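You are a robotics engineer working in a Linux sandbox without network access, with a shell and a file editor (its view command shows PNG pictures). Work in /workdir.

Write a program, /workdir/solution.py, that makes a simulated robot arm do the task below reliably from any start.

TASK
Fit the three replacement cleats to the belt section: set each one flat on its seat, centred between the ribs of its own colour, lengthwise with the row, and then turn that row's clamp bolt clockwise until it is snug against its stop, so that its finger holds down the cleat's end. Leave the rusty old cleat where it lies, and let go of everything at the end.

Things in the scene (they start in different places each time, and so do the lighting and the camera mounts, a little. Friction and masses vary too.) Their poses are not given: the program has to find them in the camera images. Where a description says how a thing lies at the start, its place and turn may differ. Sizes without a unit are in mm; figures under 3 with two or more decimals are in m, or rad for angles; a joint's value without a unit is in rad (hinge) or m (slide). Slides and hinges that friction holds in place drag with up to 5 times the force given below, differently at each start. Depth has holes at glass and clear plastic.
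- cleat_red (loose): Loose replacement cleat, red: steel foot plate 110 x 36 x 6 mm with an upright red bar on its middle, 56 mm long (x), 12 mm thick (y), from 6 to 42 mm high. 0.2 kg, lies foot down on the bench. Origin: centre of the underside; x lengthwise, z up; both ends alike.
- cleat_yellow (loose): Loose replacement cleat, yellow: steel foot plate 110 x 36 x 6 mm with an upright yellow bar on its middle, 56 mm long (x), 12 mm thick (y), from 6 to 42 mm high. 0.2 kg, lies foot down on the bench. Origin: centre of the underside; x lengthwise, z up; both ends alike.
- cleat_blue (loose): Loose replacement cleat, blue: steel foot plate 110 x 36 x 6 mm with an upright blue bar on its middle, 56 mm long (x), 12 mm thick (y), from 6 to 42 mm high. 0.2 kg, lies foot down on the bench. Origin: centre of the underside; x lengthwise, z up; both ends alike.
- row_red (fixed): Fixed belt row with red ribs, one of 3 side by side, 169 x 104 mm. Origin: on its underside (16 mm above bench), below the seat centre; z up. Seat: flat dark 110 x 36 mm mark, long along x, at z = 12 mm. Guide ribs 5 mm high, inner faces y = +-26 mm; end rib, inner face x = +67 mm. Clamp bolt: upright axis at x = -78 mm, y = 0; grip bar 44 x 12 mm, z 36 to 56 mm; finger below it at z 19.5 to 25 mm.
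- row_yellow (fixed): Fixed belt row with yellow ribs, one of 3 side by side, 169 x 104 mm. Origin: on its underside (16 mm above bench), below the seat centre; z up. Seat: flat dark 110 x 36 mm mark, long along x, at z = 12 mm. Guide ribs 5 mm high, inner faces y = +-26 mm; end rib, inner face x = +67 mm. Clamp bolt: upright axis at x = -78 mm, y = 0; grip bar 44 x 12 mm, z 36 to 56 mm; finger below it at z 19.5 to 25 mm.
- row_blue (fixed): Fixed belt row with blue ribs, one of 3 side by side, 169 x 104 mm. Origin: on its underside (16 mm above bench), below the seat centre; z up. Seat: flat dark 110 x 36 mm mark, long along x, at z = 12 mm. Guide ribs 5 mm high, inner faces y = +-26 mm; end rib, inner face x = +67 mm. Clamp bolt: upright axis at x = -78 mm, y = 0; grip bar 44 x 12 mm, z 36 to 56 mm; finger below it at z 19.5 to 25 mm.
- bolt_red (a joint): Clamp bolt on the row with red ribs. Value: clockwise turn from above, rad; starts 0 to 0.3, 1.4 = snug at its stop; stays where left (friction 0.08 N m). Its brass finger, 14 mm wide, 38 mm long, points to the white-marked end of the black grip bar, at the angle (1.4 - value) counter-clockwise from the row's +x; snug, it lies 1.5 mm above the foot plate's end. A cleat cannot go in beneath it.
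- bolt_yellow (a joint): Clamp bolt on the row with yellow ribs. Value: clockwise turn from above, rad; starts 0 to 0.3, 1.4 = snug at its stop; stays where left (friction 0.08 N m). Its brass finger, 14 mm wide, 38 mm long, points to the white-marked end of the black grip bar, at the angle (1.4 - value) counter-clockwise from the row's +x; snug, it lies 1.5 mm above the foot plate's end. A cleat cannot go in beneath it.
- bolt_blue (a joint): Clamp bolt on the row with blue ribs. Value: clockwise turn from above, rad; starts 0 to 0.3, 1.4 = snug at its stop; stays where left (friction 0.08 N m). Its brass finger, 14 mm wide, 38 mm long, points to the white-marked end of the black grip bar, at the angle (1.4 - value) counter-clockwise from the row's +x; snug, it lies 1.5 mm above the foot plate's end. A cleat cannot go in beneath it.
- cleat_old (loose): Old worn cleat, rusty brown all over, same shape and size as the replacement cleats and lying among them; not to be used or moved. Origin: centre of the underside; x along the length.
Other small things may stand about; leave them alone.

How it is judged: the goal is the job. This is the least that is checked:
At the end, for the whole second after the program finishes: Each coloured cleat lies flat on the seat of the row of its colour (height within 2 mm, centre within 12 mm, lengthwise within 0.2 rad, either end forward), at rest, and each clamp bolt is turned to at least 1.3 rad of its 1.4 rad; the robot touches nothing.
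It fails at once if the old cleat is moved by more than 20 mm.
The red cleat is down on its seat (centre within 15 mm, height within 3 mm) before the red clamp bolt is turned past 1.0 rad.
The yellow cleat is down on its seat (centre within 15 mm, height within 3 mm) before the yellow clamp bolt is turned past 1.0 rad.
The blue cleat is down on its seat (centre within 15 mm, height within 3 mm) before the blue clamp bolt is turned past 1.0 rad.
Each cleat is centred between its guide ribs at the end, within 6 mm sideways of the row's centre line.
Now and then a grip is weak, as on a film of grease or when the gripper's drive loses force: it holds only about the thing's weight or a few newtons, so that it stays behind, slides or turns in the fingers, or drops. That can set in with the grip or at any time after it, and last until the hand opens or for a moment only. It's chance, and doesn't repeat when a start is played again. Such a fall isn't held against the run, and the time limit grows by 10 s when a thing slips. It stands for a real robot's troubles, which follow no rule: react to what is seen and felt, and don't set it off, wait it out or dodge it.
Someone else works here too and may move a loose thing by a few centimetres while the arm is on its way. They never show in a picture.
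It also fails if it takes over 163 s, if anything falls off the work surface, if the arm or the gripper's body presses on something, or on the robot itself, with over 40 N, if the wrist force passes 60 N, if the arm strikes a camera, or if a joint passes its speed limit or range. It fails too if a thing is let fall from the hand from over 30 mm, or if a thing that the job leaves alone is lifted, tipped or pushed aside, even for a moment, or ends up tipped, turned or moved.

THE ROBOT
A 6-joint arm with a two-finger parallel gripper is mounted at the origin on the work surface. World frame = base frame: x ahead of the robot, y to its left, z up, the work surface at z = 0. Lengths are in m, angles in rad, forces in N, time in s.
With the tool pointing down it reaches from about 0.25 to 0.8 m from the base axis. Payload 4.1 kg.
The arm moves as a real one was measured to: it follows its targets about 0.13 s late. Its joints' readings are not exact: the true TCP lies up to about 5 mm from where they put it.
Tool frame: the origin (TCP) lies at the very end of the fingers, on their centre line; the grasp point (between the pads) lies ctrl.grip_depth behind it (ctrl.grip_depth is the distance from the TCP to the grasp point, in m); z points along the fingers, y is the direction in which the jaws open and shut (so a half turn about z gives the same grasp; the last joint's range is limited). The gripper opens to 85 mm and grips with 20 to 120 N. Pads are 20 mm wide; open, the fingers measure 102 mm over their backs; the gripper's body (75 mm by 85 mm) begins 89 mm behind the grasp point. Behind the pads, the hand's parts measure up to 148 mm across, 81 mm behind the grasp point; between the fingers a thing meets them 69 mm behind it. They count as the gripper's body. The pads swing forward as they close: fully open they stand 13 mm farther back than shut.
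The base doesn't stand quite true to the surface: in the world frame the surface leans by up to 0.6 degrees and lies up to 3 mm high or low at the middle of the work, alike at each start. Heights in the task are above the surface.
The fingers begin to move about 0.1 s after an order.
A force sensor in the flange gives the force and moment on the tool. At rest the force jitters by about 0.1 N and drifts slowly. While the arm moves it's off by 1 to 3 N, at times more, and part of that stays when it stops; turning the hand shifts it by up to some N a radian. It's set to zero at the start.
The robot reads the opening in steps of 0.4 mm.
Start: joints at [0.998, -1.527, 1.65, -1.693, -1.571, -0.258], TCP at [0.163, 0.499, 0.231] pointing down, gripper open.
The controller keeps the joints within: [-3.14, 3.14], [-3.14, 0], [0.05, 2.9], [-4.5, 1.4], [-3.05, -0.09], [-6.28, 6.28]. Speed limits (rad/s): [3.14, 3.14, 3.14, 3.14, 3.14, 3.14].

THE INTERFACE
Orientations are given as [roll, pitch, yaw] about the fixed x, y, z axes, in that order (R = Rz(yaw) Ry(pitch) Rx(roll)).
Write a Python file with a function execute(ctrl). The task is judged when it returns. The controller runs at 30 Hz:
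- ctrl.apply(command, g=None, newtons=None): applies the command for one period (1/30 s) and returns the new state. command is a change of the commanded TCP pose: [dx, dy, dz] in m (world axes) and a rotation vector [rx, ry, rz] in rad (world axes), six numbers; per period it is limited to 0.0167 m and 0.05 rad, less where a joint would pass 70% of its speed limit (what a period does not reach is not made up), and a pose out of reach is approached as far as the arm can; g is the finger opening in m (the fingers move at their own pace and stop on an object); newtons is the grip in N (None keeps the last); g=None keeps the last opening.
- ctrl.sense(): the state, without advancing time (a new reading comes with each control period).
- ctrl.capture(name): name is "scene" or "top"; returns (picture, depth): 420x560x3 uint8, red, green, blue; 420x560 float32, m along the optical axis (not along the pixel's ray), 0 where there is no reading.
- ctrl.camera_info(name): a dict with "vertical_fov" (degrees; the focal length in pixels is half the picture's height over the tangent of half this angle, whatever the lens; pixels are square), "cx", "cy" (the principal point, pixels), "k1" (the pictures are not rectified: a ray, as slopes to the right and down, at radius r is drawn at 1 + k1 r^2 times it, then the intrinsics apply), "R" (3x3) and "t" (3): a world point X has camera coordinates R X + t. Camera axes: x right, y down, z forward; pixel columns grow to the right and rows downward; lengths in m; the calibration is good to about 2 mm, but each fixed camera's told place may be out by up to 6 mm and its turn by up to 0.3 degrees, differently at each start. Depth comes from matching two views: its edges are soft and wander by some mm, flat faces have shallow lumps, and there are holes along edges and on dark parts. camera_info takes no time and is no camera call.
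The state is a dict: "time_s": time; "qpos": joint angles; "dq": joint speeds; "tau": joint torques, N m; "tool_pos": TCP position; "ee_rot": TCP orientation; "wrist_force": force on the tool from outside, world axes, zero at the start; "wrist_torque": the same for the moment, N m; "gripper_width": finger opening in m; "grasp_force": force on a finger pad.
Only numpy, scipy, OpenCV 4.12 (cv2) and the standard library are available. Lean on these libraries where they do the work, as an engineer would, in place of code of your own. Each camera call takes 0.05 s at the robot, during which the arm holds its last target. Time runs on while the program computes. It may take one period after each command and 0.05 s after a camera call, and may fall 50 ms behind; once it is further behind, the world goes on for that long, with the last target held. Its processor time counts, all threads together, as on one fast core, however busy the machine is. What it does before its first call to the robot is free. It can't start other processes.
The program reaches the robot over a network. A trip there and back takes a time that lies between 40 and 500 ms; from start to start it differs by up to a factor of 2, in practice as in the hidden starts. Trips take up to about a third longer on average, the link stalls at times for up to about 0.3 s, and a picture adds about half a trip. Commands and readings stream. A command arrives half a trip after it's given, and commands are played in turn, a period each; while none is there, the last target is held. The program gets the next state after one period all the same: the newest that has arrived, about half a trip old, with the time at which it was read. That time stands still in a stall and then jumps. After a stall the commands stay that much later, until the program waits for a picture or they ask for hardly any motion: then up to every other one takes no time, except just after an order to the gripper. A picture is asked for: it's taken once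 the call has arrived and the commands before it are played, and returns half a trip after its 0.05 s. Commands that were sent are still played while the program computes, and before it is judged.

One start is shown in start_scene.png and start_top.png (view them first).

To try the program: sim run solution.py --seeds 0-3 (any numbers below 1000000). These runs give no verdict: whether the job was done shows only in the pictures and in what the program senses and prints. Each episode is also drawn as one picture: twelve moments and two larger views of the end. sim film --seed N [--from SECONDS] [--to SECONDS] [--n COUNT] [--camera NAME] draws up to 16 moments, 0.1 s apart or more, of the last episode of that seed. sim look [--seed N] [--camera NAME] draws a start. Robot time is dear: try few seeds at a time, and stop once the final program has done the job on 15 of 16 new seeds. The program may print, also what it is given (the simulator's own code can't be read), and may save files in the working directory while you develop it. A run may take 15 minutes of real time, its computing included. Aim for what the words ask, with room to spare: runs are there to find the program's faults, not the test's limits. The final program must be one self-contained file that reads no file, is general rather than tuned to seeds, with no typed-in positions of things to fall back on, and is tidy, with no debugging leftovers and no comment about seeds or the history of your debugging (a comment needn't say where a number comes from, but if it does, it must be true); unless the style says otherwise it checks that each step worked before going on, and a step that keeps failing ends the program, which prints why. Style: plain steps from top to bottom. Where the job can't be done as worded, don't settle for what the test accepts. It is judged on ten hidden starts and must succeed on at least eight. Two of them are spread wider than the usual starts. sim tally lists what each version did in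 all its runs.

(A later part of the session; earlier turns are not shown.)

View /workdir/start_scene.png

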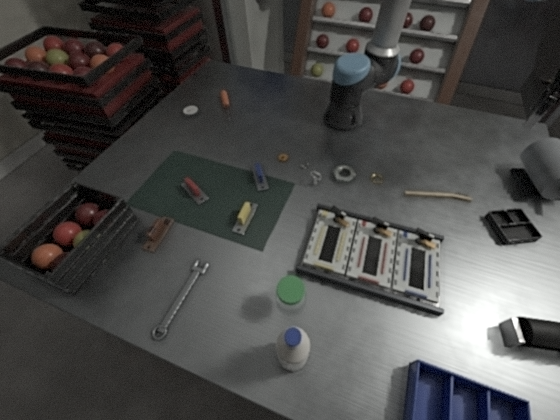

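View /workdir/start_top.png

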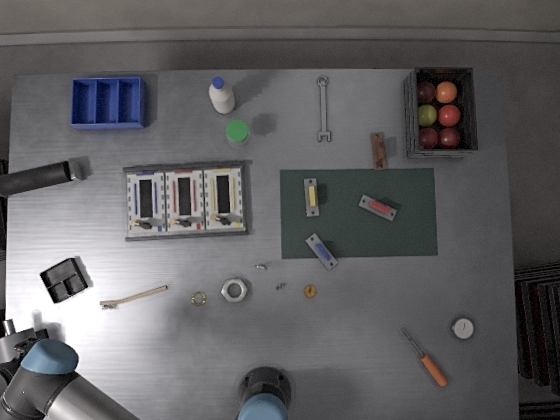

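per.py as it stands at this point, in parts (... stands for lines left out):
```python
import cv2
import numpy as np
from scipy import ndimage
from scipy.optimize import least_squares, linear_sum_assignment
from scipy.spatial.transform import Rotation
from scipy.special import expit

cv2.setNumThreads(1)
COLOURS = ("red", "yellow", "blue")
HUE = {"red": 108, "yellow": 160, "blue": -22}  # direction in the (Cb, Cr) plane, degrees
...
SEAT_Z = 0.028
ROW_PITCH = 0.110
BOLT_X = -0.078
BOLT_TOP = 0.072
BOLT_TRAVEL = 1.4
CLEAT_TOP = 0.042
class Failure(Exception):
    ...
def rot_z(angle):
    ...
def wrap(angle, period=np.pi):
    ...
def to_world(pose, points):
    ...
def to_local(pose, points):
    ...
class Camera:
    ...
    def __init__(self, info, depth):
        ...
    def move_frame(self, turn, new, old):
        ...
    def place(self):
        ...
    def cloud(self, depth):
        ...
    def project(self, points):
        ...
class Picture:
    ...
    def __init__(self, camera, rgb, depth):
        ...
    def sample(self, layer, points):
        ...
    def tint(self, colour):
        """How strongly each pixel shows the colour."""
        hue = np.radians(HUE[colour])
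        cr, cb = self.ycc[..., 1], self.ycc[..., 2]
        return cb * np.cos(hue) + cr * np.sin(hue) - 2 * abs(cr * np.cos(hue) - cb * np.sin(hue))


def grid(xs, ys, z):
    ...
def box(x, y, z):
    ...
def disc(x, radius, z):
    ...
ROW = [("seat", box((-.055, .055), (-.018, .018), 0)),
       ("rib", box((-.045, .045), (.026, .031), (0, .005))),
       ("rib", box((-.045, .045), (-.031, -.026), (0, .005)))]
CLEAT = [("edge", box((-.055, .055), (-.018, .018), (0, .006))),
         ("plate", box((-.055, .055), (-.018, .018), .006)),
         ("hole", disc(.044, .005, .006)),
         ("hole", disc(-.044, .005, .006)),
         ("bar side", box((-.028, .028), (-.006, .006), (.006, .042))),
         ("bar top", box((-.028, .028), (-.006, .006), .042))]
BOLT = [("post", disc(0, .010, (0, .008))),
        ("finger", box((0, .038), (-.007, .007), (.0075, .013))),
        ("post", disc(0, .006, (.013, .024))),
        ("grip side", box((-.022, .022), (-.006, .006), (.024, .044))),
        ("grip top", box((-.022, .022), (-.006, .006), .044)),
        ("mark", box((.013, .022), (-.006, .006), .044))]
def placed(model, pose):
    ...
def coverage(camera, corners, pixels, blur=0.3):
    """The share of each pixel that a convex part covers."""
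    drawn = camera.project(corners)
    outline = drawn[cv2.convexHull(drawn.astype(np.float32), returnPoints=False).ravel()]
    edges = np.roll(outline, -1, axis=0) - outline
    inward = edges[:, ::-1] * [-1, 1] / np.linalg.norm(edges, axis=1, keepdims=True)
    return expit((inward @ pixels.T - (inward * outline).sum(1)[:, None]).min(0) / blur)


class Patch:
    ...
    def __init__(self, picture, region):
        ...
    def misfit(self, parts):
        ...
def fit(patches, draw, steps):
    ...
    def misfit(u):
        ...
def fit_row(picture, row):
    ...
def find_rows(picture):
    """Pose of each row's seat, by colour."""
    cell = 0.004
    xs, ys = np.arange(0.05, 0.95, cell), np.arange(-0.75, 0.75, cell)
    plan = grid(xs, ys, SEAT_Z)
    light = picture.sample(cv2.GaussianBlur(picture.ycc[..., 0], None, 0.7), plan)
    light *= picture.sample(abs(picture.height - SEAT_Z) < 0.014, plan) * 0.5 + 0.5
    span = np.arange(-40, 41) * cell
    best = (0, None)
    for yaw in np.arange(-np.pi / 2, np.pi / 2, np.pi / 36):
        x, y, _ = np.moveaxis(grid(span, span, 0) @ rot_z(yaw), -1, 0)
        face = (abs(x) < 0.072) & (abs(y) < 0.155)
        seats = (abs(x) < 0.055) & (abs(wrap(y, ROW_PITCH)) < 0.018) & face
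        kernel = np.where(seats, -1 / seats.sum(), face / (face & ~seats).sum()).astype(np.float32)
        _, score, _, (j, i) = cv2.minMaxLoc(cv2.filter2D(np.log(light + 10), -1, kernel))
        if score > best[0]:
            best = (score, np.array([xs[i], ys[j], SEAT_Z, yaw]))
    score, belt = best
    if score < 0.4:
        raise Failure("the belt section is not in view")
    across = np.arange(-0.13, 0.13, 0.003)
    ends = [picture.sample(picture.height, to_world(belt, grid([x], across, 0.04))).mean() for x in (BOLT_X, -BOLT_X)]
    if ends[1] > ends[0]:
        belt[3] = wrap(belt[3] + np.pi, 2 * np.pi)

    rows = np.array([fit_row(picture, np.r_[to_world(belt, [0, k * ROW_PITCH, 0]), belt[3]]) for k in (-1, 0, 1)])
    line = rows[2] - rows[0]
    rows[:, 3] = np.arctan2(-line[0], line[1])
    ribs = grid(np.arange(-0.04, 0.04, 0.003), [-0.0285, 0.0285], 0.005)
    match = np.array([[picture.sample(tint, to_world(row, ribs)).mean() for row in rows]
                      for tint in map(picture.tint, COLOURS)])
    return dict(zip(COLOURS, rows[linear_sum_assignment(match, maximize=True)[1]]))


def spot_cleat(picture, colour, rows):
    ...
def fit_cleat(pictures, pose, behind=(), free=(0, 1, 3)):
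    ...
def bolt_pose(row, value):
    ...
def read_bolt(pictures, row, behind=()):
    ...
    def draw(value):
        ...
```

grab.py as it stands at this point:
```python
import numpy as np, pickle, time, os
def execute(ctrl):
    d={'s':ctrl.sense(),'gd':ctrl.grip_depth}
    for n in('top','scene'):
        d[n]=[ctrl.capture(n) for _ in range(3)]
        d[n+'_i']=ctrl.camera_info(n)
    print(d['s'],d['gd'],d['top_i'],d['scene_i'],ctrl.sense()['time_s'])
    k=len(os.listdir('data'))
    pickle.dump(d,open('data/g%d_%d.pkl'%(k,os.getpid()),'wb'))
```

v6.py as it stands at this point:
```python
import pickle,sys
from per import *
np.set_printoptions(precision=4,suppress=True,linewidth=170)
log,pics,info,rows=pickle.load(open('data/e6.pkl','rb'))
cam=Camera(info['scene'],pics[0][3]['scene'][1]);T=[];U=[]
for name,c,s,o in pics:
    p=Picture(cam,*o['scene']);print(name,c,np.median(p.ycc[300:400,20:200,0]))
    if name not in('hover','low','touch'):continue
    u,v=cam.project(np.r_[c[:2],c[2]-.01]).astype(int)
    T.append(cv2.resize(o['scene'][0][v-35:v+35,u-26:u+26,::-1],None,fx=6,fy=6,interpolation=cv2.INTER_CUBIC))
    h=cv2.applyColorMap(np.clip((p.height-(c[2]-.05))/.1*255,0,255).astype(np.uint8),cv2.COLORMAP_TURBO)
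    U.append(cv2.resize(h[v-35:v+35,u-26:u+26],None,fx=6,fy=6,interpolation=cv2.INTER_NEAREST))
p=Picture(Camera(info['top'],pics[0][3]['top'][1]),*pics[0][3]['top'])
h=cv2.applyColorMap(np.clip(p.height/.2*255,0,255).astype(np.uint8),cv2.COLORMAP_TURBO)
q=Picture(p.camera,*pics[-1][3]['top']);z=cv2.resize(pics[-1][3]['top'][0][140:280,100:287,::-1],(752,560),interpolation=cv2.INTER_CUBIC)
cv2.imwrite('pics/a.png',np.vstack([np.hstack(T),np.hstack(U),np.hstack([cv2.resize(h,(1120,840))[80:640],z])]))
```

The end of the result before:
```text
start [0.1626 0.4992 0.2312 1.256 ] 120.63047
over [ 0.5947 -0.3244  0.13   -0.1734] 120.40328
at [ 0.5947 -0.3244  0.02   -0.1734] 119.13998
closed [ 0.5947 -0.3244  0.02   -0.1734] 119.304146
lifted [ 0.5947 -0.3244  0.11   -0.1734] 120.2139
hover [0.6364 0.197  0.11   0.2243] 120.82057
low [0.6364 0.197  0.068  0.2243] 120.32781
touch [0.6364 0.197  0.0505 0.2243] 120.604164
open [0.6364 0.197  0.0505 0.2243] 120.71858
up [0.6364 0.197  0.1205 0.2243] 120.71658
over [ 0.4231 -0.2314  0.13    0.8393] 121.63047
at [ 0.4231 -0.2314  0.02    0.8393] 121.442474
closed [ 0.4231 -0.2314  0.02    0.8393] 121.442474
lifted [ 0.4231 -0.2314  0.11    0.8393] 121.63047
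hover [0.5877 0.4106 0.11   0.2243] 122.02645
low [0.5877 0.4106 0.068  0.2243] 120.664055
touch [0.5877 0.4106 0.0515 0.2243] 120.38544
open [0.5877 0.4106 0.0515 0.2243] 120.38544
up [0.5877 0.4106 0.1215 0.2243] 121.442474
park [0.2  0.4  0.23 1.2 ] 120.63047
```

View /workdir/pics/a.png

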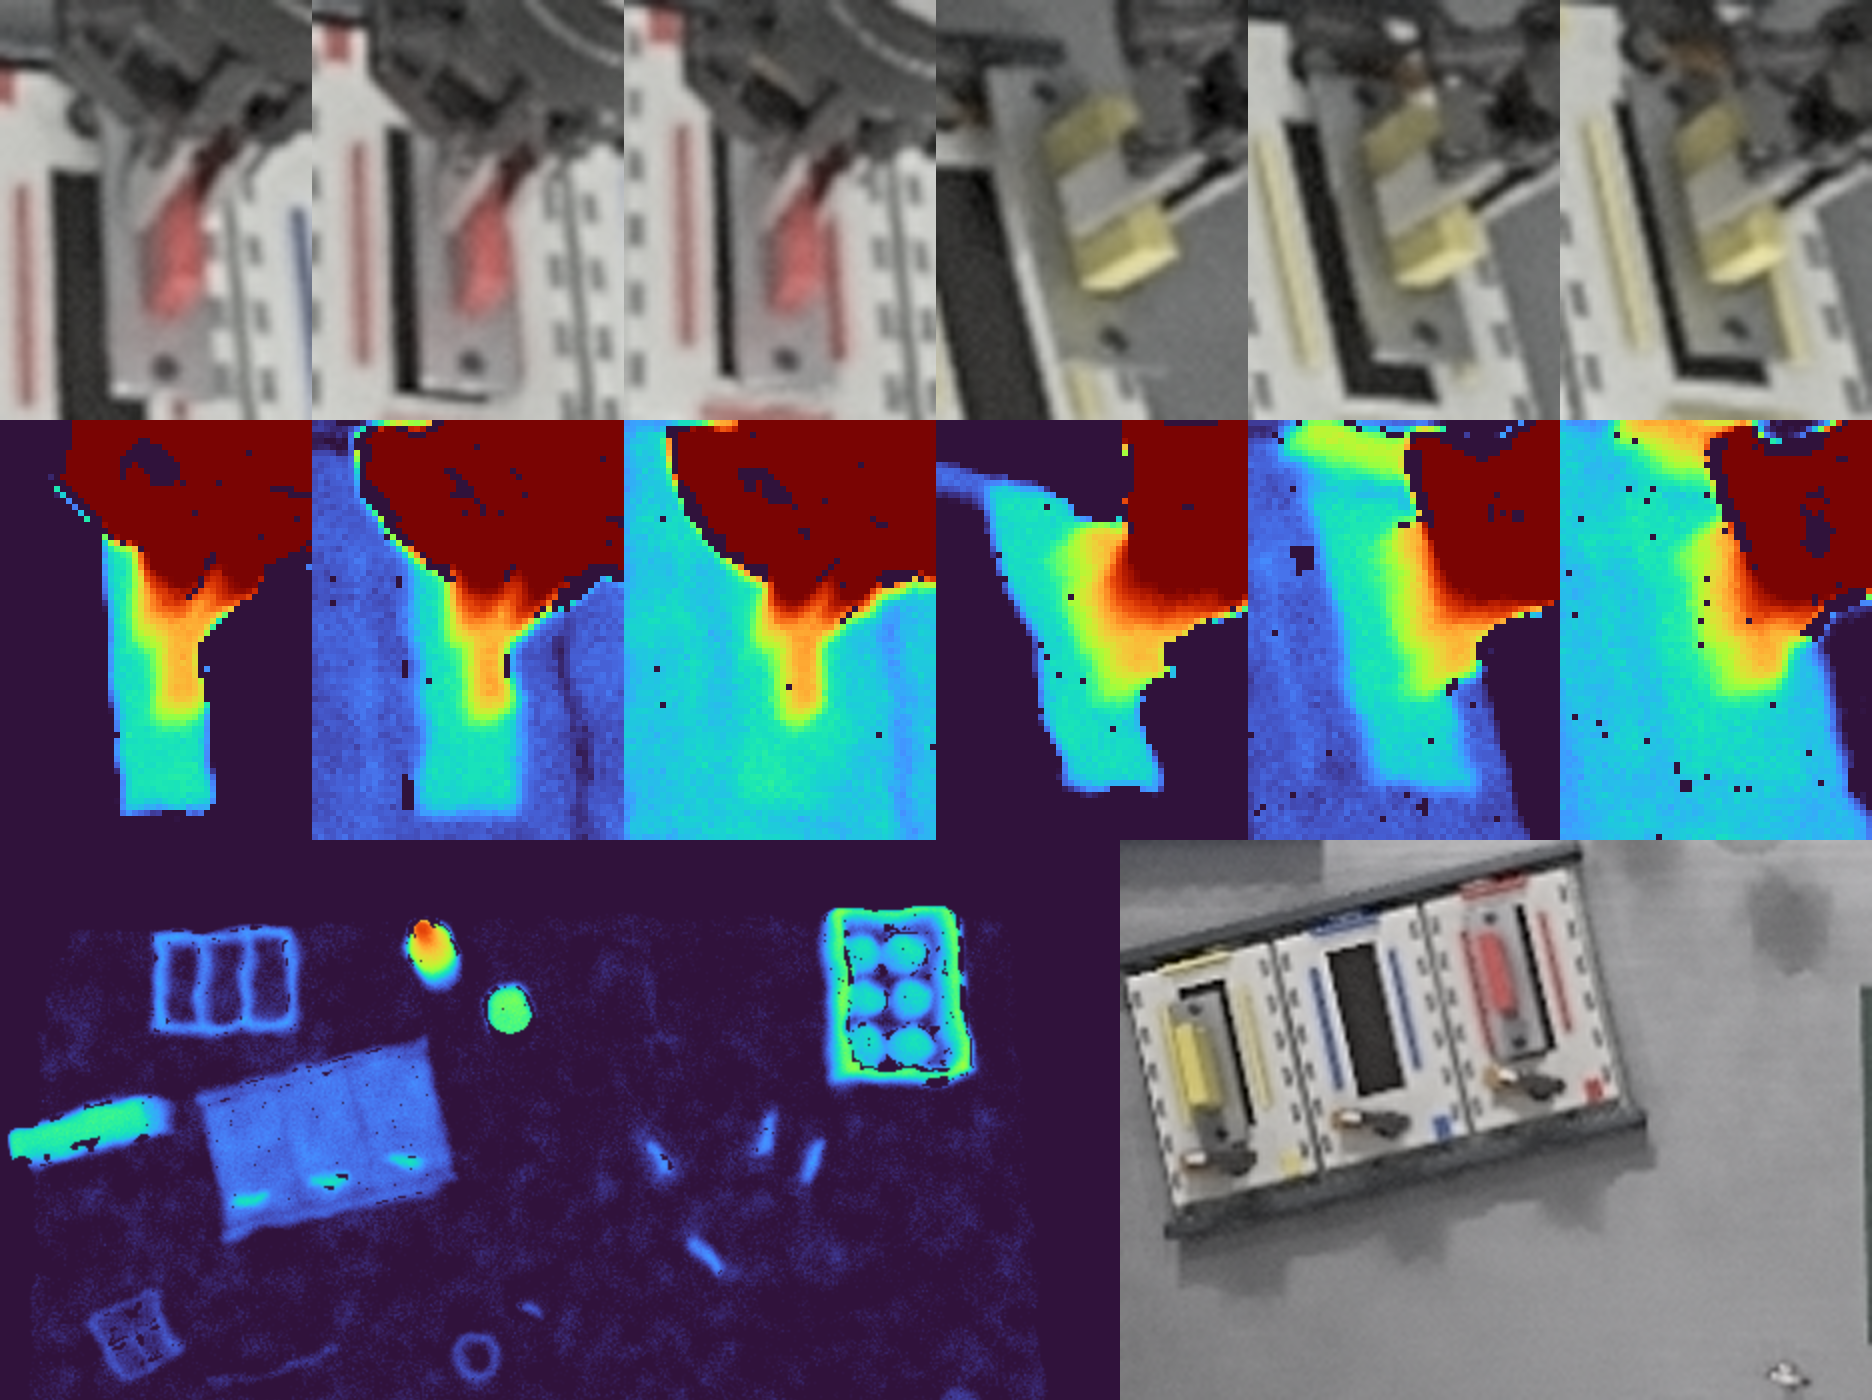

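```bash
cd /workdir; cat > solution.py <<'E'
"""Fit three cleats to their belt rows and clamp them.

Things are located by fitting drawings of their known shapes to the pictures. A held cleat is
steered onto its seat with the scene camera, which also measures the offset between arm and
cameras. Seats and bolt stops are then found by feel, and the result is checked in both cameras.

A pose is (x, y, z, yaw, pitch). In the cameras' frame the bench is z = 0. Units: m, rad, N.
"""
import cv2
import numpy as np
from scipy import ndimage
from scipy.optimize import least_squares, linear_sum_assignment
from scipy.spatial.transform import Rotation
from scipy.special import expit

cv2.setNumThreads(1)

HUE = {"red": 108, "yellow": 160, "blue": -22}  # direction in the (Cb, Cr) plane, degrees

SEAT_Z = 0.028
ROW_PITCH = 0.110
BOLT_X = -0.078
BOLT_TRAVEL = 1.4
CLEAT_TOP = 0.042

SEAT_AIM = 0.002       # towards the end rib, where there is more room than at the bolt
CLEAT_GRIP_Z = 0.017   # fingertips above the cleat's underside
BOLT_GRIP_Z = 0.029    # fingertips above the seat
TRAVEL_Z = 0.13
PICK_OPENING = 0.048
BELT_OPENING = 0.036
ATTEMPTS = 4


class Failure(Exception):
    """The job cannot go on."""


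class Setback(Exception):
    """A step did not work; the hand is empty, so it can be tried again."""


# ---------------------------------------------------------------- geometry

def wrap(angle, period=np.pi):
    return (angle + period / 2) % period - period / 2


def make_pose(position, yaw, pitch=0.0):
    return np.array([*position, yaw, pitch])


def shifted(pose, x=0.0, y=0.0, z=0.0, yaw=0.0, pitch=0.0):
    return pose + np.array([x, y, z, yaw, pitch])


def rotation(pose):
    return Rotation.from_rotvec([0, 0, pose[3]]) * Rotation.from_rotvec([0, pose[4], 0])


def to_world(pose, points):
    return np.asarray(points) @ rotation(pose).as_matrix().T + pose[:3]


def to_local(pose, points):
    return (np.asarray(points) - pose[:3]) @ rotation(pose).as_matrix()


def grid(xs, ys, z):
    x, y = np.meshgrid(xs, ys, indexing="ij")
    return np.dstack([x, y, np.full_like(x, z)])


def box(x, y, z):
    """Corners of a box, or of a rectangle, from the values that each coordinate takes."""
    return np.reshape(np.meshgrid(x, y, z), (3, -1)).T


def disc(x, radius, z):
    return np.array([(x + radius * np.cos(a), radius * np.sin(a), c)
                     for a in np.arange(8) * np.pi / 4 for c in np.atleast_1d(z)])


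# Models: lists of (paint, corners of a convex part), drawn in order.
ROW = [("seat", box((-.055, .055), (-.018, .018), 0)),
       ("rib", box((-.045, .045), (.026, .031), (0, .005))),
       ("rib", box((-.045, .045), (-.031, -.026), (0, .005)))]
PLATE = [("plate edge", box((-.055, .055), (-.018, .018), (0, .006))),
         ("plate", box((-.055, .055), (-.018, .018), .006)),
         ("hole", disc(.044, .005, .006)),
         ("hole", disc(-.044, .005, .006))]
BAR = [("bar side", box((-.028, .028), (-.006, .006), (.006, .042))),
       ("bar top", box((-.028, .028), (-.006, .006), .042))]
BOLT = [("post", disc(0, .010, (0, .008))),
        ("finger", box((0, .038), (-.007, .007), (.0075, .013))),
        ("post", disc(0, .006, (.013, .024))),
        ("grip side", box((-.022, .022), (-.006, .006), (.024, .044))),
        ("grip top", box((-.022, .022), (-.006, .006), .044)),
        ("mark", box((.013, .022), (-.006, .006), .044))]


def pad(side):
    """Model of the finger pad on one side (+1 or -1) of a gripped bar; origin at the TCP."""
    return [("pad", box((-.011, .011), (side * .006, side * .013), (0, .045))),
            (f"pad face {side}", box((-.011, .011), side * .006, (0, .045)))]


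def placed(model, pose):
    turn = rotation(pose).as_matrix().T
    return [(paint, corners @ turn + pose[:3]) for paint, corners in model]


def bolt_pose(row, value):
    return make_pose(to_world(row, [BOLT_X, 0, 0]), row[3] + BOLT_TRAVEL - value)


# ---------------------------------------------------------------- pictures

class Camera:
    """A fixed camera, levelled on the bench that its depth picture shows."""

    def __init__(self, info, depth):
        self.R, self.t, self.k1 = np.array(info["R"]), np.array(info["t"]), info["k1"]
        rows, cols = depth.shape
        self.focal = rows / 2 / np.tan(np.radians(info["vertical_fov"]) / 2)
        self.centre = np.array([info["cx"], info["cy"]])
        drawn = (np.dstack(np.meshgrid(np.arange(cols), np.arange(rows))) - self.centre) / self.focal
        slopes = drawn
        for _ in range(4):
            slopes = drawn / (1 + self.k1 * (slopes ** 2).sum(-1, keepdims=True))
        self.rays = np.dstack([slopes, np.ones(depth.shape)])

        x, y, z = self.cloud(depth)[::3, ::3].reshape(-1, 3).T
        bench = (np.hypot(x, y) < 0.8) & (x > 0.15) & (abs(z) < 0.025)
        design, z = np.c_[x, y, np.ones(len(x))][bench], z[bench]
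        self.bench = np.array([0, 0, np.median(z)])  # the bench's height is bench @ (x, y, 1)
        for band in (0.010, 0.006, 0.004, 0.004):
            near = abs(design @ self.bench - z) < band
            self.bench = np.linalg.lstsq(design[near], z[near], rcond=None)[0]
        self.shift([0, 0, -self.bench[2]])
        self.R = self.R @ Rotation.from_rotvec([self.bench[1], -self.bench[0], 0]).as_matrix()

    def shift(self, offset):
        """Add an offset to all that this camera measures."""
        self.t = self.t - self.R @ offset

    def place(self):
        return -self.t @ self.R

    def cloud(self, depth):
        return (self.rays * np.where(depth > 0, depth, np.nan)[..., None] - self.t) @ self.R

    def project(self, points):
        local = points @ self.R.T + self.t
        slopes = local[..., :2] / local[..., 2:]
        return slopes * (1 + self.k1 * (slopes ** 2).sum(-1, keepdims=True)) * self.focal + self.centre


class Picture:
    """One capture: brightness and chroma, white-balanced on the bench, and a point per pixel."""

    def __init__(self, camera, rgb, depth):
        self.camera = camera
        self.points = camera.cloud(depth)
        self.height = np.nan_to_num(self.points[..., 2])
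        grey = np.median(rgb[::4, ::4][abs(self.points[::4, ::4, 2]) < 0.005], axis=0)
        balanced = rgb * (grey.mean() / grey).astype(np.float32)
        self.ycc = cv2.cvtColor(balanced, cv2.COLOR_RGB2YCrCb) - np.float32([0, 0.5, 0.5])

    def sample(self, layer, points):
        """Values of an image layer where a grid of points is drawn."""
        pixels = self.camera.project(points).astype(np.float32)
        return cv2.remap(layer.astype(np.float32), pixels, None, cv2.INTER_LINEAR)

    def mask(self, corners):
        """The pixels in which a convex part is drawn."""
        outline = cv2.convexHull((self.camera.project(corners) * 16).astype(np.int32))
        return cv2.fillConvexPoly(np.zeros(self.height.shape, np.uint8), outline, 1, shift=4) > 0

    def tint(self, colour):
        """How strongly each pixel shows the colour."""
        cos, sin = np.cos(np.radians(HUE[colour])), np.sin(np.radians(HUE[colour]))
        cr, cb = self.ycc[..., 1], self.ycc[..., 2]
        return cb * cos + cr * sin - 2 * abs(cr * cos - cb * sin)


class Patch:
    """Some pixels of a picture, to be compared with drawings; the backdrop is plain unless given."""

    def __init__(self, picture, mask, backdrop=None):
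        self.camera = picture.camera
        self.pixels = np.argwhere(mask)[:, ::-1].T.astype(float)
        self.values = picture.ycc[mask] * [1, 2, 2]
        self.backdrop = 0 if backdrop is None else backdrop.ycc[mask] * [1, 2, 2]

    def coverage(self, corners):
        """The share of each pixel that a convex part covers."""
        drawn = self.camera.project(corners)
        outline = drawn[cv2.convexHull(drawn.astype(np.float32), returnPoints=False).ravel()]
        edges = np.roll(outline, -1, axis=0) - outline
        inward = edges[:, ::-1] * [-1, 1] / np.linalg.norm(edges, axis=1, keepdims=True)
        return expit((inward @ self.pixels - (inward * outline).sum(1)[:, None]).min(0) / 0.3)

    def misfit(self, parts):
        """Drawing minus picture, with the best shade for each paint and with outliers damped."""
        paints = list(dict.fromkeys(paint for paint, _ in parts))
        layers = np.zeros((len(paints) + 1, len(self.values)))
        layers[-1] = 1
        for paint, corners in parts:
            share = self.coverage(corners)
            layers *= 1 - share
            layers[paints.index(paint)] += share
        values = self.values - layers[-1][:, None] * self.backdrop
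        shades = np.linalg.solve(layers @ layers.T + 1e-3 * np.eye(len(layers)), layers @ values)
        error = (layers.T @ shades - values).ravel()
        return error / (1 + (error / 15) ** 2) ** 0.25


def best_of(misfit, guesses):
    return min(guesses, key=lambda guess: (misfit(guess) ** 2).sum())


def refine(misfit, guess, scale):
    """Least-squares fit near a guess; scale is each number's likely error, 0 for a fixed one."""
    basis = np.diag(scale)[np.flatnonzero(scale)]
    result = least_squares(lambda u: misfit(guess + (u - 1) @ basis), np.ones(len(basis)),
                           diff_step=0.01, xtol=0.005, ftol=1e-4, max_nfev=15)
    return guess + (result.x - 1) @ basis


# ---------------------------------------------------------------- finding things

def spot_belt(picture):
    """Rough pose of the middle row: three dark seats on a raised, light face."""
    cell = 0.004
    xs, ys = np.arange(0.1, 0.95, cell), np.arange(-0.75, 0.75, cell)
    plan = grid(xs, ys, SEAT_Z)
    light = np.log(picture.sample(cv2.GaussianBlur(picture.ycc[..., 0], None, 0.7), plan) + 10)
    raised = cv2.blur(picture.sample(abs(picture.height - SEAT_Z) < 0.012, plan), (30, 30)) > 0.7
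    span = np.arange(-44, 45) * cell
    matches = []
    for yaw in np.arange(-np.pi / 2, np.pi / 2, np.pi / 36):
        x, y, _ = to_local(make_pose([0, 0, 0], yaw), grid(span, span, 0)).transpose(2, 0, 1)
        face = (abs(x) < 0.072) & (abs(y) < 0.155)
        seats = face & (abs(x) < 0.055) & (abs(wrap(y, ROW_PITCH)) < 0.018)
        kernel = np.where(seats, -1 / seats.sum(), face / (face & ~seats).sum())
        _, contrast, _, (j, i) = cv2.minMaxLoc(cv2.filter2D(light, -1, kernel) * raised)
        matches.append((contrast, xs[i], ys[j], yaw))
    contrast, x, y, yaw = max(matches)
    if contrast < 0.3:
        raise Failure("the belt section is not in view")
    bolts = grid([BOLT_X], np.arange(-0.13, 0.13, 0.003), 0.04)
    return max((make_pose([x, y, SEAT_Z], yaw + turn) for turn in (0, np.pi)),
               key=lambda belt: picture.sample(picture.height, to_world(belt, bolts)).mean())


def fit_rows(picture, belt):
    """Poses of the three seats, from a rough pose of the middle one."""
    def misfit_near(row):
        patch = Patch(picture, picture.mask(to_world(row, box((-.040, .064), (-.039, .039), 0))))
        return lambda pose: patch.misfit(placed(ROW, pose))

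    steps = np.arange(-0.016, 0.017, 0.004)
    belt = best_of(misfit_near(belt), [shifted(belt, x, y) for x in steps[::2] for y in steps])
    rows = np.array([make_pose(to_world(belt, [0, k * ROW_PITCH, 0]), belt[3]) for k in (-1, 0, 1)])
    for _ in range(2):
        rows = np.array([refine(misfit_near(row), row, [.005, .005, 0, .1, 0]) for row in rows])
    line = rows[2] - rows[0]
    if abs(np.hypot(*line[:2]) - 2 * ROW_PITCH) > 0.008:
        raise Failure("the rows of the belt section cannot be made out")
    rows[:, 3] = np.arctan2(-line[0], line[1])
    return rows


def name_rows(picture, rows):
    """The rows by the colour of their ribs."""
    ribs = grid(np.arange(-0.04, 0.04, 0.003), [-0.0285, 0.0285], 0.005)
    match = [[picture.sample(picture.tint(colour), to_world(row, ribs)).mean() for row in rows] for colour in HUE]
    return dict(zip(HUE, rows[linear_sum_assignment(match, maximize=True)[1]]))


def over_belt(belt, points):
    local = to_local(belt, points)
    return (abs(local[..., 0]) < 0.11) & (abs(local[..., 1]) < 0.18)


def spot_cleat(picture, colour, belt, near=None):
    """Rough pose of a cleat from its raised, coloured bar; None if nothing looks like it."""
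    tint = picture.tint(colour)
    shown = (tint > 6) & (picture.height > 0.018) & (picture.height < 0.12)
    points = picture.points[shown]
    ribs = over_belt(belt, points) & (points[:, 2] < SEAT_Z + 0.019)
    centre, radius = ((0, 0), 0.85) if near is None else (near[:2], 0.13)
    shown[shown] = ~ribs & (points[:, 0] > 0.1) & (np.linalg.norm(points[:, :2] - centre, axis=1) < radius)
    labels = ndimage.label(ndimage.binary_closing(shown) | shown, np.ones((3, 3)))[0] * shown
    bars = []
    for label in 1 + np.flatnonzero(np.bincount(labels.ravel())[1:] >= 30):
        points = picture.points[labels == label]
        variance, axes = np.linalg.eigh(np.cov(points[:, :2].T))
        width, length = np.sqrt(12 * abs(variance))
        top = np.percentile(points[:, 2], 80) + 0.006  # soft depth edges lower a thin bar
        standing = over_belt(belt, points.mean(0)) or top < CLEAT_TOP + 0.018
        if standing and 0.040 < length < 0.080 and width < min(0.040, 0.75 * length):
            bars.append((np.percentile(tint[labels == label], 75), *points.mean(0)[:2],
                         max(top - CLEAT_TOP, 0), np.arctan2(axes[1, 1], axes[0, 1])))
    if not bars or max(bars)[0] < 11:
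        return None
    _, *position, yaw = max(bars)
    return make_pose(position, yaw)


def fit_cleat(pictures, cleat, behind=(), before=()):
    """Exact place of a cleat of known height, with other parts drawn behind and before it."""
    region = to_world(cleat, box((-.063, .063), (-.026, .026), (0, .03)))
    patches = [Patch(picture, picture.mask(region)) for picture in pictures]

    def misfit(pose):
        return np.concatenate([patch.misfit([*behind, *placed(PLATE + BAR, pose), *before]) for patch in patches])

    cleat = best_of(misfit, [shifted(cleat, yaw=turn) for turn in (-0.3, -0.15, 0, 0.15, 0.3)])
    return refine(misfit, cleat, [.005, .005, 0, .1, 0])


def find_cleat(pictures, colour, rows, bolts, near=None):
    """Pose of a cleat that lies on the bench or on the belt section; None if it is not seen."""
    belt = np.mean(list(rows.values()), axis=0)
    for picture in pictures:
        cleat = spot_cleat(picture, colour, belt, near)
        if cleat is None:
            continue
        if not over_belt(belt, cleat[:3]):
            return fit_cleat(pictures, shifted(cleat, z=-cleat[2] if cleat[2] < 0.008 else 0))
        if cleat[2] < SEAT_Z + 0.008:
            cleat[2] = SEAT_Z
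        nearest = min(rows, key=lambda name: np.linalg.norm(rows[name][:2] - cleat[:2]))
        return fit_cleat(pictures, cleat, placed(ROW, rows[nearest]),
                         placed(BOLT, bolt_pose(rows[nearest], bolts[nearest])))
    return None


def is_seated(cleat, row):
    x, y, z = to_local(row, cleat[:3])
    return abs(x - SEAT_AIM) < 0.007 and abs(y) < 0.004 and abs(z) < 0.002 and abs(wrap(cleat[3] - row[3])) < 0.08


def read_bolt(pictures, row, cleat=None):
    """How far a row's bolt is turned; cleat is the pose of the cleat on its seat, if any."""
    region = to_world(bolt_pose(row, BOLT_TRAVEL), np.r_[box((-.012, .042), (-.02, .04), .005), disc(0, .028, .044)])
    patches = [Patch(picture, picture.mask(region)) for picture in pictures]
    behind = placed(ROW, row) + ([] if cleat is None else placed(PLATE, cleat))
    before = [] if cleat is None else placed(BAR, cleat)

    def misfit(value):
        parts = behind + placed(BOLT, bolt_pose(row, value[0])) + before
        return np.concatenate([patch.misfit(parts) for patch in patches])

    return refine(misfit, best_of(misfit, np.linspace(0, BOLT_TRAVEL, 8)[:, None]), [0.2])[0]


def find_held_cleat(picture, backdrop, colour, hand):
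    """Poses of a held cleat and of the hand, from the hand's rough pose; None if it is not seen."""
    cleat = make_pose(to_world(hand, [0, 0, -CLEAT_GRIP_Z]), *hand[3:])
    near_side = np.sign(to_local(hand, picture.camera.place())[1]) or 1
    upper_hand = ndimage.binary_dilation((picture.height > hand[2] + 0.040) | np.isnan(picture.points[..., 2]))

    def pads_at(state):
        """The state is the cleat's pose, then the TCP's offset from it along the hand's x and z."""
        return make_pose(to_world(make_pose(state[:3], *hand[3:]), [state[5], 0, state[6]]), *hand[3:])

    def misfit_near(state, margin):
        region = to_world(state, box((-.055 - margin, .055 + margin), (-.018 - margin, .018 + margin), (0, .035)))
        patch = Patch(picture, picture.mask(region) & ~upper_hand, backdrop)
        return lambda s: patch.misfit(placed(PLATE, s) + placed(pad(-near_side), pads_at(s)) + placed(BAR, s)
                                      + placed(pad(near_side)[:1], pads_at(s)))

    def plate_points(state):
        hidden = picture.mask(to_world(state, box((-.031, .031), (-.009, .009), (.006, .045))))
        hidden |= picture.mask(to_world(pads_at(state), box((-.016, .016), (-.018, .018), (0, .06))))
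        plate = picture.mask(to_world(state, box((-.049, .049), (-.013, .013), .006)))
        return picture.points[plate & ~hidden & ~upper_hand]

    state = np.r_[cleat, 0, CLEAT_GRIP_Z]
    steps = np.arange(-0.018, 0.019, 0.006)
    state = best_of(misfit_near(state, 0.02), [np.r_[shifted(cleat, x, y), state[5:]] for x in steps for y in steps])
    state = refine(misfit_near(state, 0.01), state, [.005, .005, 0, 0, 0, .005, 0])
    for _ in range(2):
        points, drawing = plate_points(state), misfit_near(state, 0.008)
        if len(points) < 15:
            return None

        def misfit(s):
            off_plate = np.arctan((to_local(s, points)[:, 2] - 0.006) / 0.005)
            return np.r_[drawing(s), 40 * off_plate, 3000 * s[5], 3000 * (s[6] - CLEAT_GRIP_Z)]

        state = refine(misfit, state, [.005, .005, .005, 0, .1, .005, .005])
    on_plate = np.median(abs(to_local(state, points)[:, 2] - 0.006)) < 0.004
    coloured = (picture.tint(colour)[picture.mask(to_world(state, BAR[0][1]))] > 8).sum() > 25
    return (state[:5], pads_at(state)) if on_plate and coloured else None


def clear_height(picture, start, end):
    """Height of the tallest thing that a cleat carried from start to end would pass over."""
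    points = picture.points[(picture.height > 0.02) & (picture.height < 0.2)]
    way = end[:2] - start[:2]
    along = np.clip((points[:, :2] - start[:2]) @ way / (way @ way + 1e-9), 0, 1)
    beneath = np.linalg.norm(points[:, :2] - start[:2] - along[:, None] * way, axis=1) < 0.072
    heights = np.sort(points[beneath, 2])
    return max(heights[-5] if len(heights) > 5 else 0, SEAT_Z + CLEAT_TOP)


# ---------------------------------------------------------------- the arm

class Arm:
    """Moves the downward-pointing hand. Readings come late, so contact is approached on a short leash."""

    def __init__(self, ctrl):
        self.ctrl = ctrl
        self.state = ctrl.sense()
        self.pose = self.measured()
        self.home = self.pose.copy()

    def measured(self):
        _, pitch, yaw = self.state["ee_rot"]
        return make_pose(self.state["tool_pos"], yaw, pitch)

    def lag(self):
        """Commanded minus measured pose."""
        lag = self.pose - self.measured()
        lag[3] = wrap(lag[3], 2 * np.pi)
        return lag

    def step(self, pose, opening=None, newtons=None):
        turn = (rotation(pose) * rotation(self.pose).inv()).as_rotvec()
        self.state = self.ctrl.apply(np.r_[(pose - self.pose)[:3], turn], opening, newtons)
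        self.pose = pose

    def wrench(self):
        """Force and moment on the resting hand."""
        readings = []
        for _ in range(4):
            self.step(self.pose)
            readings.append(np.r_[self.state["wrist_force"], self.state["wrist_torque"]])
        return np.mean(readings, axis=0)

    def holds_something(self):
        return self.state["gripper_width"] > 0.004

    def glide(self, goal, speed=0.42, opening=None):
        """Send a smooth, straight move; on a collision, go back a little and return False."""
        start, way = self.pose, goal - self.pose
        distance = np.linalg.norm(way[:3])
        seconds = max(np.pi / 2 * distance / speed, np.pi / 2 * abs(way[3:]).max() / 1.2, np.sqrt(3 * distance), 0.1)
        rest = self.state["wrist_force"]
        for phase in np.linspace(0, np.pi, int(30 * seconds) + 2)[1:]:
            self.step(start + way * (1 - np.cos(phase)) / 2, opening)
            if np.linalg.norm(self.state["wrist_force"] - rest) > 22:
                back = self.pose - self.lag() - way * min(0.004 / (distance + 1e-9), 1)
                while abs(back - self.pose).max() > 1e-6:
                    self.step(self.pose + (back - self.pose) / max(abs(back - self.pose).max() / 0.008, 1))
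                return False
        return True

    def move(self, goal, speed=0.42, opening=None):
        """Move and wait until the hand is there; False if it was stopped on the way."""
        for _ in range(2):
            if not self.glide(goal, speed, opening):
                return False
            for _ in range(60):
                if np.linalg.norm(self.lag()[:3]) < 0.0008 and abs(self.lag()[3:]).max() < 0.01:
                    return True
                self.step(self.pose)
            self.pose = self.pose - self.lag()
        return False

    def rise(self, z):
        self.glide(shifted(self.pose, z=max(z - self.pose[2], 0)), 0.25)

    def feel_down(self, z, leash=0.0015):
        """Lower the hand until it touches something (True) or is down at z (False)."""
        rest = self.wrench()[2]
        for _ in range(900):
            if self.state["wrist_force"][2] - rest > 4:
                self.step(shifted(self.pose, z=max(-self.lag()[2] - 0.0003, 0)))
                return True
            if self.measured()[2] < z + 0.0005:
                break
            self.step(shifted(self.pose, z=-np.clip(min(leash + self.lag()[2], self.pose[2] - z), 0, 0.0004)))
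        return False

    def give_way(self, rest, yaw=0.0, opening=None, newtons=None):
        """One period in which the hand turns by yaw and yields to the force on it."""
        force = self.state["wrist_force"] - rest[:3]
        force = force - np.clip(force, -2, 2)
        self.step(shifted(self.pose, *(0.1 * (force / 15000 - self.lag()[:3])), yaw), opening, newtons)

    def grip(self, newtons, rest=None):
        """Close the jaws, yielding if a resting wrench is given; True if they hold a 12 mm bar."""
        widths = []
        for _ in range(90):
            if rest is None:
                self.step(self.pose, 0.0, newtons)
            else:
                self.give_way(rest, opening=0.0, newtons=newtons)
            widths.append(self.state["gripper_width"])
            if len(widths) > 5 and widths[-1] < 0.016 and np.ptp(widths[-5:]) < 0.0003:
                break
        return 0.006 < widths[-1] < 0.016

    def release(self):
        for _ in range(60):
            self.step(self.pose, BELT_OPENING)
            if self.state["gripper_width"] > BELT_OPENING - 0.004:
                return
        raise Failure("the gripper does not open")


# ---------------------------------------------------------------- the job

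class Job:
    def __init__(self, ctrl):
        """Level both cameras, find the rows in each, and make the two agree there."""
        self.ctrl, self.arm = ctrl, Arm(ctrl)
        shots = {name: ctrl.capture(name) for name in ("top", "scene")}
        self.cameras = {name: Camera(ctrl.camera_info(name), shots[name][1]) for name in shots}
        pictures = [Picture(self.cameras[name], *shots[name]) for name in shots]
        belt = spot_belt(pictures[0])
        seen = np.array([fit_rows(picture, belt) for picture in pictures])
        rows = seen.mean(0)
        self.rows = name_rows(pictures[0], rows)
        for camera, own in zip(self.cameras.values(), seen):
            camera.shift((rows - own).mean(0)[:3])
        self.bench = np.mean([camera.bench for camera in self.cameras.values()], axis=0)
        self.offset = np.zeros(2)  # arm minus cameras, sideways
        self.cleats, self.bolts = {}, {}
        self.felt_snug = set()
        self.read([Picture(self.cameras[name], *shots[name]) for name in shots])

    def look(self, name):
        return Picture(self.cameras[name], *self.ctrl.capture(name))

    def for_arm(self, pose):
        """A pose in the cameras' frame, as the arm must be told it."""
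        return shifted(pose, *self.offset, self.bench @ [*pose[:2], 1])

    def for_cameras(self, pose):
        return 2 * pose - self.for_arm(pose)

    def seated(self, colour):
        return colour in self.cleats and is_seated(self.cleats[colour], self.rows[colour])

    def clamped(self, colour):
        return colour in self.felt_snug and self.bolts[colour] > BOLT_TRAVEL - 0.15

    def read(self, pictures):
        """Take the state of all bolts and cleats from a top and a scene picture."""
        self.overview = pictures[0]
        for colour, row in self.rows.items():
            self.bolts[colour] = read_bolt(pictures, row, self.cleats[colour] if self.seated(colour) else None)
        for colour in self.rows:
            self.cleats[colour] = find_cleat(pictures, colour, self.rows, self.bolts)
            if self.cleats[colour] is None:
                raise Failure(f"the {colour} cleat is not seen standing on its foot anywhere")

    def survey(self):
        """Take the arm out of the cameras' view and look at everything."""
        self.arm.rise(TRAVEL_Z + 0.02)
        if not self.arm.glide(self.arm.home):
            raise Failure("the arm is blocked on its way home")
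        self.read([self.look("top"), self.look("scene")])

    def hover(self, goal, opening):
        """Bring the empty hand to a pose from above."""
        above = shifted(goal, z=max(TRAVEL_Z - goal[2], 0))
        if np.linalg.norm((goal - self.arm.pose)[:2]) > 0.13:
            self.arm.rise(TRAVEL_Z)
            if not self.arm.glide(above, opening=opening):
                raise Setback("the hand met something on its way")
        if not self.arm.move(goal, 0.3, opening):
            raise Setback("the hand did not reach its place")

    def pick(self, colour):
        """Grip a cleat by its bar. Returns a picture of the belt without the hand over it, if one was taken."""
        arm, cleat, row_yaw = self.arm, self.cleats[colour], wrap(self.rows[colour][3])

        def grasp(height):
            return self.for_arm(make_pose(cleat[:3] + [0, 0, height], row_yaw + wrap(cleat[3] - row_yaw)))

        on_bench = cleat[2] == 0
        opening = PICK_OPENING if on_bench else BELT_OPENING
        for _ in range(ATTEMPTS):
            self.hover(grasp(0.085), opening)
            picture = self.look("scene")
            if not on_bench:
                break
            expected, cleat = cleat, find_cleat([picture], colour, self.rows, self.bolts, near=cleat)
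            if cleat is None:
                raise Setback("it is no longer where it was seen")
            if np.linalg.norm((cleat - expected)[:2]) < 0.008 and abs(wrap(cleat[3] - expected[3])) < 0.15:
                cleat = (expected + make_pose(cleat[:3], expected[3] + wrap(cleat[3] - expected[3]))) / 2
                break
        else:
            raise Setback("it does not stay in one place")

        if not arm.move(grasp(CLEAT_GRIP_Z if on_bench else 0.055), 0.12):
            raise Setback("the fingers met something on their way down")
        if not on_bench and arm.feel_down(grasp(CLEAT_GRIP_Z)[2], leash=0.0025):
            arm.move(shifted(arm.pose, z=0.003))
        if not arm.grip(25):
            arm.release()
            raise Setback("the jaws did not close on its bar")

    def place(self, colour):
        """Carry the held cleat to its row, steer it over the seat by sight and set it down by feel."""
        arm, row = self.arm, self.rows[colour]
        seat = make_pose(to_world(row, [SEAT_AIM, 0, 0]), wrap(row[3]))
        carry_z = clear_height(self.overview, arm.pose, seat) + 0.024
        above = self.for_arm(shifted(seat, z=carry_z - SEAT_Z + CLEAT_GRIP_Z))
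        arm.move(shifted(arm.pose, z=above[2] - arm.pose[2]), 0.2)
        if not arm.holds_something():
            raise Setback("it stayed behind when the hand rose")
        steered = arm.move(above, 0.35)

        for gap in (0.016, 0.005):
            if not arm.holds_something():
                raise Setback("it slipped out of the fingers")
            seen = steered and find_held_cleat(self.look("scene"), self.backdrop, colour, self.for_cameras(arm.pose))
            if not seen:
                steered = False
                break
            cleat, hand = seen
            self.offset = (arm.pose - hand)[:2]
            goal = shifted(seat, z=gap, pitch=cleat[4] if abs(cleat[4]) < 0.08 else 0)
            target = make_pose(to_world(goal, to_local(cleat, hand[:3])), goal[3], hand[4] + goal[4] - cleat[4])
            target += arm.pose - hand
            print("HELD", colour, (cleat - seat).round(4), (hand - cleat).round(4), self.offset.round(4), arm.state["time_s"])
            steered = arm.move(target, 0.1)

        lowest = self.for_arm(seat if steered else shifted(seat, z=-SEAT_Z))[2] + 0.004
        touched = arm.feel_down(lowest, leash=0.0015 if steered else 0.0025)
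        print("TOUCH", touched, arm.pose[2] - target[2], arm.state["time_s"])
        if not arm.holds_something():
            raise Setback("it slipped out of the fingers")
        arm.release()
        if not (steered and touched):
            raise Setback("it had to be set down without being seen and felt on its seat")
        self.cleats[colour] = seat

    def turn_bolt(self, colour, goal):
        """Turn a bolt to a value; a goal of BOLT_TRAVEL means until its stop is felt."""
        arm, row = self.arm, self.rows[colour]
        snug_yaw = wrap(row[3])

        def grasp(height):
            return self.for_arm(make_pose(to_world(row, [BOLT_X, 0, height]), snug_yaw + BOLT_TRAVEL - self.bolts[colour]))

        self.felt_snug.discard(colour)
        self.hover(grasp(0.07), BELT_OPENING)
        if goal == BOLT_TRAVEL and self.bolts[colour] < 1.0:
            cleat = find_cleat([self.look("scene")], colour, self.rows, self.bolts, near=row)
            print("PRE", colour, None if cleat is None else to_local(row, cleat[:3]).round(4))
            if cleat is None or np.linalg.norm((cleat - self.cleats[colour])[:2]) > 0.008:
                raise Setback("its cleat is no longer on the seat")
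        if not arm.move(grasp(BOLT_GRIP_Z), 0.1):
            raise Setback("the fingers met something on their way down")
        rest = arm.wrench()
        if not arm.grip(20, rest):
            arm.release()
            raise Setback("the jaws did not close on the grip bar")
        for _ in range(8):
            arm.give_way(rest, newtons=60)

        def drag():
            return arm.state["wrist_torque"][2] - rest[5]

        end_yaw = snug_yaw + max(BOLT_TRAVEL - goal, 0.08)
        drags = [0.0]
        for _ in range(180):
            if abs(arm.measured()[3] - end_yaw) < 0.02 or abs(drag()) > 1.0:
                break
            arm.give_way(rest, np.clip(0.3 * (end_yaw - arm.pose[3]), -0.025, 0.025))
            drags.append(drag())
        snug_drag = np.percentile(drags, 75) + 0.25
        for _ in range(180 if goal == BOLT_TRAVEL else 0):
            if drag() > snug_drag or arm.measured()[3] < snug_yaw - 0.15:
                break
            arm.give_way(rest, -np.clip(0.04 + arm.lag()[3], 0, 0.006))
        short_of_stop = arm.measured()[3] - snug_yaw
        stopped = drag() > snug_drag
        print("BOLT", colour, stopped, round(short_of_stop, 3), round(snug_drag, 2), round(drag(), 2), arm.state["gripper_width"], (arm.pose - grasp(BOLT_GRIP_Z))[:3].round(4), arm.state["time_s"])
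        arm.release()
        arm.rise(grasp(0.07)[2])
        if goal == BOLT_TRAVEL:
            if not stopped or abs(short_of_stop) > 0.1:
                raise Setback("its stop was not felt where it should be")
            self.felt_snug.add(colour)
        self.bolts[colour] = goal


def execute(ctrl):
    try:
        job = Job(ctrl)
    except Failure as failure:
        print("Stopped:", failure)
E
python3 - <<'E'
s=open('/workdir/solution.py').read()
s=s[:s.index('def execute')]+'''def fit_cleats(job, colours):
    """Put the cleats on their seats, the farthest first, so that none is carried over another."""
    heap = np.mean([job.cleats[colour][:2] for colour in colours], axis=0)
    for colour in sorted(colours, key=lambda name: -np.linalg.norm(job.rows[name][:2] - heap)):
        job.begin(f"{colour} cleat")
        if job.bolts[colour] > 0.55:
            job.turn_bolt(colour, 0.15)
        job.pick(colour)
        job.place(colour)


def tighten_bolts(job, colours):
    for colour in sorted(colours, key=lambda name: np.linalg.norm((job.rows[name] - job.arm.home)[:2])):
        job.begin(f"{colour} bolt")
        job.turn_bolt(colour, BOLT_TRAVEL)


def execute(ctrl):
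    try:
        job = Job(ctrl)
        while True:
            loose_cleats = [colour for colour in HUE if not job.seated(colour)]
            open_bolts = [colour for colour in HUE if not job.clamped(colour)]
            job.report()
            try:
                if loose_cleats:
                    fit_cleats(job, loose_cleats)
                elif open_bolts:
                    tighten_bolts(job, open_bolts)
                else:
                    print("Done: all three cleats are seated and clamped.")
                    return
            except Setback as setback:
                print(f"{job.task}: {setback}")
            job.survey()
    except Failure as failure:
        print("Stopped:", failure)
'''
s=s.replace('''    def look(self, name):''','''    def begin(self, task):
        self.task = task
        self.tries[task] += 1
        if self.tries[task] > ATTEMPTS:
            raise Failure(f"the {task} is still not right after {ATTEMPTS} attempts")

    def report(self):
        print(f"At {self.ctrl.sense()['time_s']:.0f} s:")
        for colour, row in self.rows.items():
            x, y, _ = 1000 * to_local(row, self.cleats[colour][:3])
            turn = wrap(self.cleats[colour][3] - row[3])
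            print(f"  {colour} cleat ({x:.1f}, {y:.1f}) mm and {turn:.2f} rad from its seat, bolt {self.bolts[colour]:.2f} rad")

    def look(self, name):''')
s=s.replace('''        self.felt_snug = set()
        self.read([Picture(self.cameras[name], *shots[name]) for name in shots])''','''        self.felt_snug = set()
        self.task, self.tries = None, Counter()
        pictures = [Picture(self.cameras[name], *shots[name]) for name in shots]
        self.backdrop = pictures[1]
        self.read(pictures)''')
s=s.replace('import cv2\n','from collections import Counter\n\nimport cv2\n',1)
s=s.replace('''            picture = self.look("scene")
            if not on_bench:
                break
            expected, cleat = cleat, find_cleat([picture],''','''            if not on_bench:
                break
            self.backdrop = self.look("scene")
            expected, cleat = cleat, find_cleat([self.backdrop],''').replace(" Returns a picture of the belt without the hand over it, if one was taken.","")
open('/workdir/solution.py','w').write(s)
E
cat > t1.py <<'E'
import pickle,glob,time
from solution import *
np.set_printoptions(precision=4,suppress=True,linewidth=170)
class C:
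    def __init__(s,o,i,st): s.o,s.i,s.st=o,i,st
    def capture(s,n): return s.o[n]
    def camera_info(s,n): return s.i[n]
    def sense(s): return s.st
if __name__=='__main__':
  for f in sorted(glob.glob('data/g*')):
    d=pickle.load(open(f,'rb'));t=time.time()
    j=Job(C({n:d[n][0] for n in('top','scene')},{n:d[n+'_i'] for n in('top','scene')},d['s']));print(time.time()-t,j.bench)
    for c in HUE: print(c,j.cleats[c],(find_cleat([j.backdrop],c,j.rows,j.bolts,j.cleats[c])-j.cleats[c]),round(j.bolts[c],2),clear_height(j.overview,j.cleats[c],j.rows[c]))
  log,pics,info,rows=pickle.load(open('data/e6.pkl','rb'))
  j=Job(C(pics[0][3],info,pics[0][2]));k=0
  for name,c,s,o in pics:
    col=['red','yellow'][k>9];k+=1
    if name in('lifted','hover','low','touch'):
        h=np.r_[c,0];t=time.time();r=find_held_cleat(Picture(j.cameras['scene'],*o['scene']),j.backdrop,col,j.for_cameras(h))
        print(name,r and (r[0]-j.for_cameras(h),r[1]-j.for_cameras(h),to_local(j.rows[col],r[0][:3])),time.time()-t)
  P=[Picture(j.cameras[n],*pics[-1][3][n]) for n in('top','scene')]
  for c in HUE:
    for p in ([P[0]],[P[1]],P): print(c,to_local(j.rows[c],find_cleat(p,c,j.rows,j.bolts)[:3]))
E
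OMP_NUM_THREADS=1 python3 t1.py
```

```text
1.1667144298553467 [-0.0059  0.0045  0.0043]
red [ 0.4465 -0.3985  0.      0.9752  0.    ] [0.0031 0.0046 0.     0.0002 0.    ] 0.25 0.07
yellow [ 0.6158 -0.3099  0.      1.8399  0.    ] [ 0.0011  0.0021  0.     -0.0091  0.    ] 0.14 0.07
blue [ 0.5636 -0.2115  0.      0.889   0.    ] [ 0.0027  0.0035  0.     -0.0024  0.    ] 0.25 0.07
1.168543815612793 [-0.0046  0.01   -0.0003]
red [ 0.619  -0.3406  0.      1.1148  0.    ] [0.0005 0.0005 0.     0.0013 0.    ] 0.15 0.07
yellow [ 0.4732 -0.3106  0.      1.4282  0.    ] [ 0.0001 -0.      0.      0.0007  0.    ] 0.2 0.07
blue [ 0.5906 -0.1018  0.     -2.6689  0.    ] [ 0.0006  0.0002  0.     -0.0025  0.    ] 0.2 0.07
0.9247596263885498 [-0.0088  0.0092  0.0114]
red [ 0.4304 -0.1328  0.      1.4058  0.    ] [-0.0007 -0.0016  0.     -0.0098  0.    ] 0.17 0.07
yellow [ 0.4246 -0.4062  0.     -2.7594  0.    ] [-0.0017 -0.005   0.      0.0273  0.    ] 0.2 0.07
blue [ 0.459  -0.5196  0.      2.5022  0.    ] [ 0.0014 -0.0037  0.     -0.0075  0.    ] 0.2 0.07
1.0328490734100342 [-0.0064  0.0108  0.0031]
red [ 0.5984 -0.3309  0.      2.9691  0.    ] [-0.0017 -0.0018  0.      0.0005  0.    ] 0.29 0.07
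yellow [ 0.4257 -0.2357  0.      0.8359  0.    ] [-0.0015 -0.0027  0.     -0.0097  0.    ] 0.02 0.07
blue [ 0.5589 -0.3944  0.      2.8027  0.    ] [-0.0006 -0.0028  0.     -0.0084  0.    ] 0.19 0.07
1.0284442901611328 [-0.008   0.0075  0.008 ]
red [ 0.5824 -0.3722  0.      2.5194  0.    ] [ 0.0027 -0.0002  0.      0.0075  0.    ] 0.34 0.07
yellow [ 0.5135 -0.0106  0.      2.8913  0.    ] [0.0005 0.0002 0.     0.0204 0.    ] 0.2 0.07
blue [ 0.5859 -0.2464  0.      2.9885  0.    ] [ 0.0017 -0.0007  0.      0.0176  0.    ] 0.27 0.07
0.7777557373046875 [-0.0071  0.0066  0.0038]
red [ 0.4241 -0.1554  0.      1.1943  0.    ] [ 0.0017 -0.0009  0.     -0.006   0.    ] 0.11 0.07
yellow [ 0.5793 -0.4176  0.      1.2643  0.    ] [ 0.0033 -0.0018  0.     -0.0115  0.    ] 0.25 0.07
blue [ 0.5418 -0.1473  0.      2.1344  0.    ] [0.0021 0.0001 0.     0.02   0.    ] 0.14 0.07
lifted None 0.5590829849243164
hover (array([ 0.0048,  0.0041, -0.0216,  0.    ,  0.024 ]), array([-0.0058,  0.0017, -0.004 ,  0.    ,  0.    ]), array([0.0035, 0.0072, 0.0593])) 0.3102912902832031
low (array([ 0.0054,  0.004 , -0.0217,  0.    ,  0.0456]), array([-0.0071,  0.0012, -0.0092,  0.    ,  0.    ]), array([0.0041, 0.007 , 0.0171])) 0.31421804428100586
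touch (array([ 0.0055,  0.0047, -0.0212,  0.    ,  0.0257]), array([-0.0082,  0.0016, -0.0192,  0.    ,  0.    ]), array([0.0043, 0.0076, 0.0002])) 0.37661051750183105
lifted None 0.43243956565856934
hover (array([-0.0078,  0.0025, -0.0208,  0.    ,  0.0152]), array([-0.0056,  0.003 , -0.0032,  0.    ,  0.    ]), array([-0.0091,  0.0078,  0.0574])) 0.22745227813720703
low (array([-0.0077,  0.0015, -0.0207,  0.    ,  0.0488]), array([-0.0048,  0.0021, -0.0013,  0.    ,  0.    ]), array([-0.0093,  0.0067,  0.0156])) 0.22781848907470703
touch (array([-0.0069,  0.0016, -0.0202,  0.    ,  0.0345]), array([-0.0052,  0.0019, -0.0019,  0.    ,  0.    ]), array([-0.0085,  0.0067, -0.0005])) 0.25253915786743164
red [0.004  0.0075 0.    ]
red [0.0036 0.0079 0.    ]
red [0.0039 0.0076 0.    ]
yellow [-0.0086  0.0048  0.    ]
yellow [-0.0083  0.006   0.    ]
yellow [-0.0085  0.0058  0.    ]
blue [-0.2086 -0.6619 -0.028 ]
blue [-0.2106 -0.6677 -0.028 ]
blue [-0.2093 -0.6652 -0.028 ]
```

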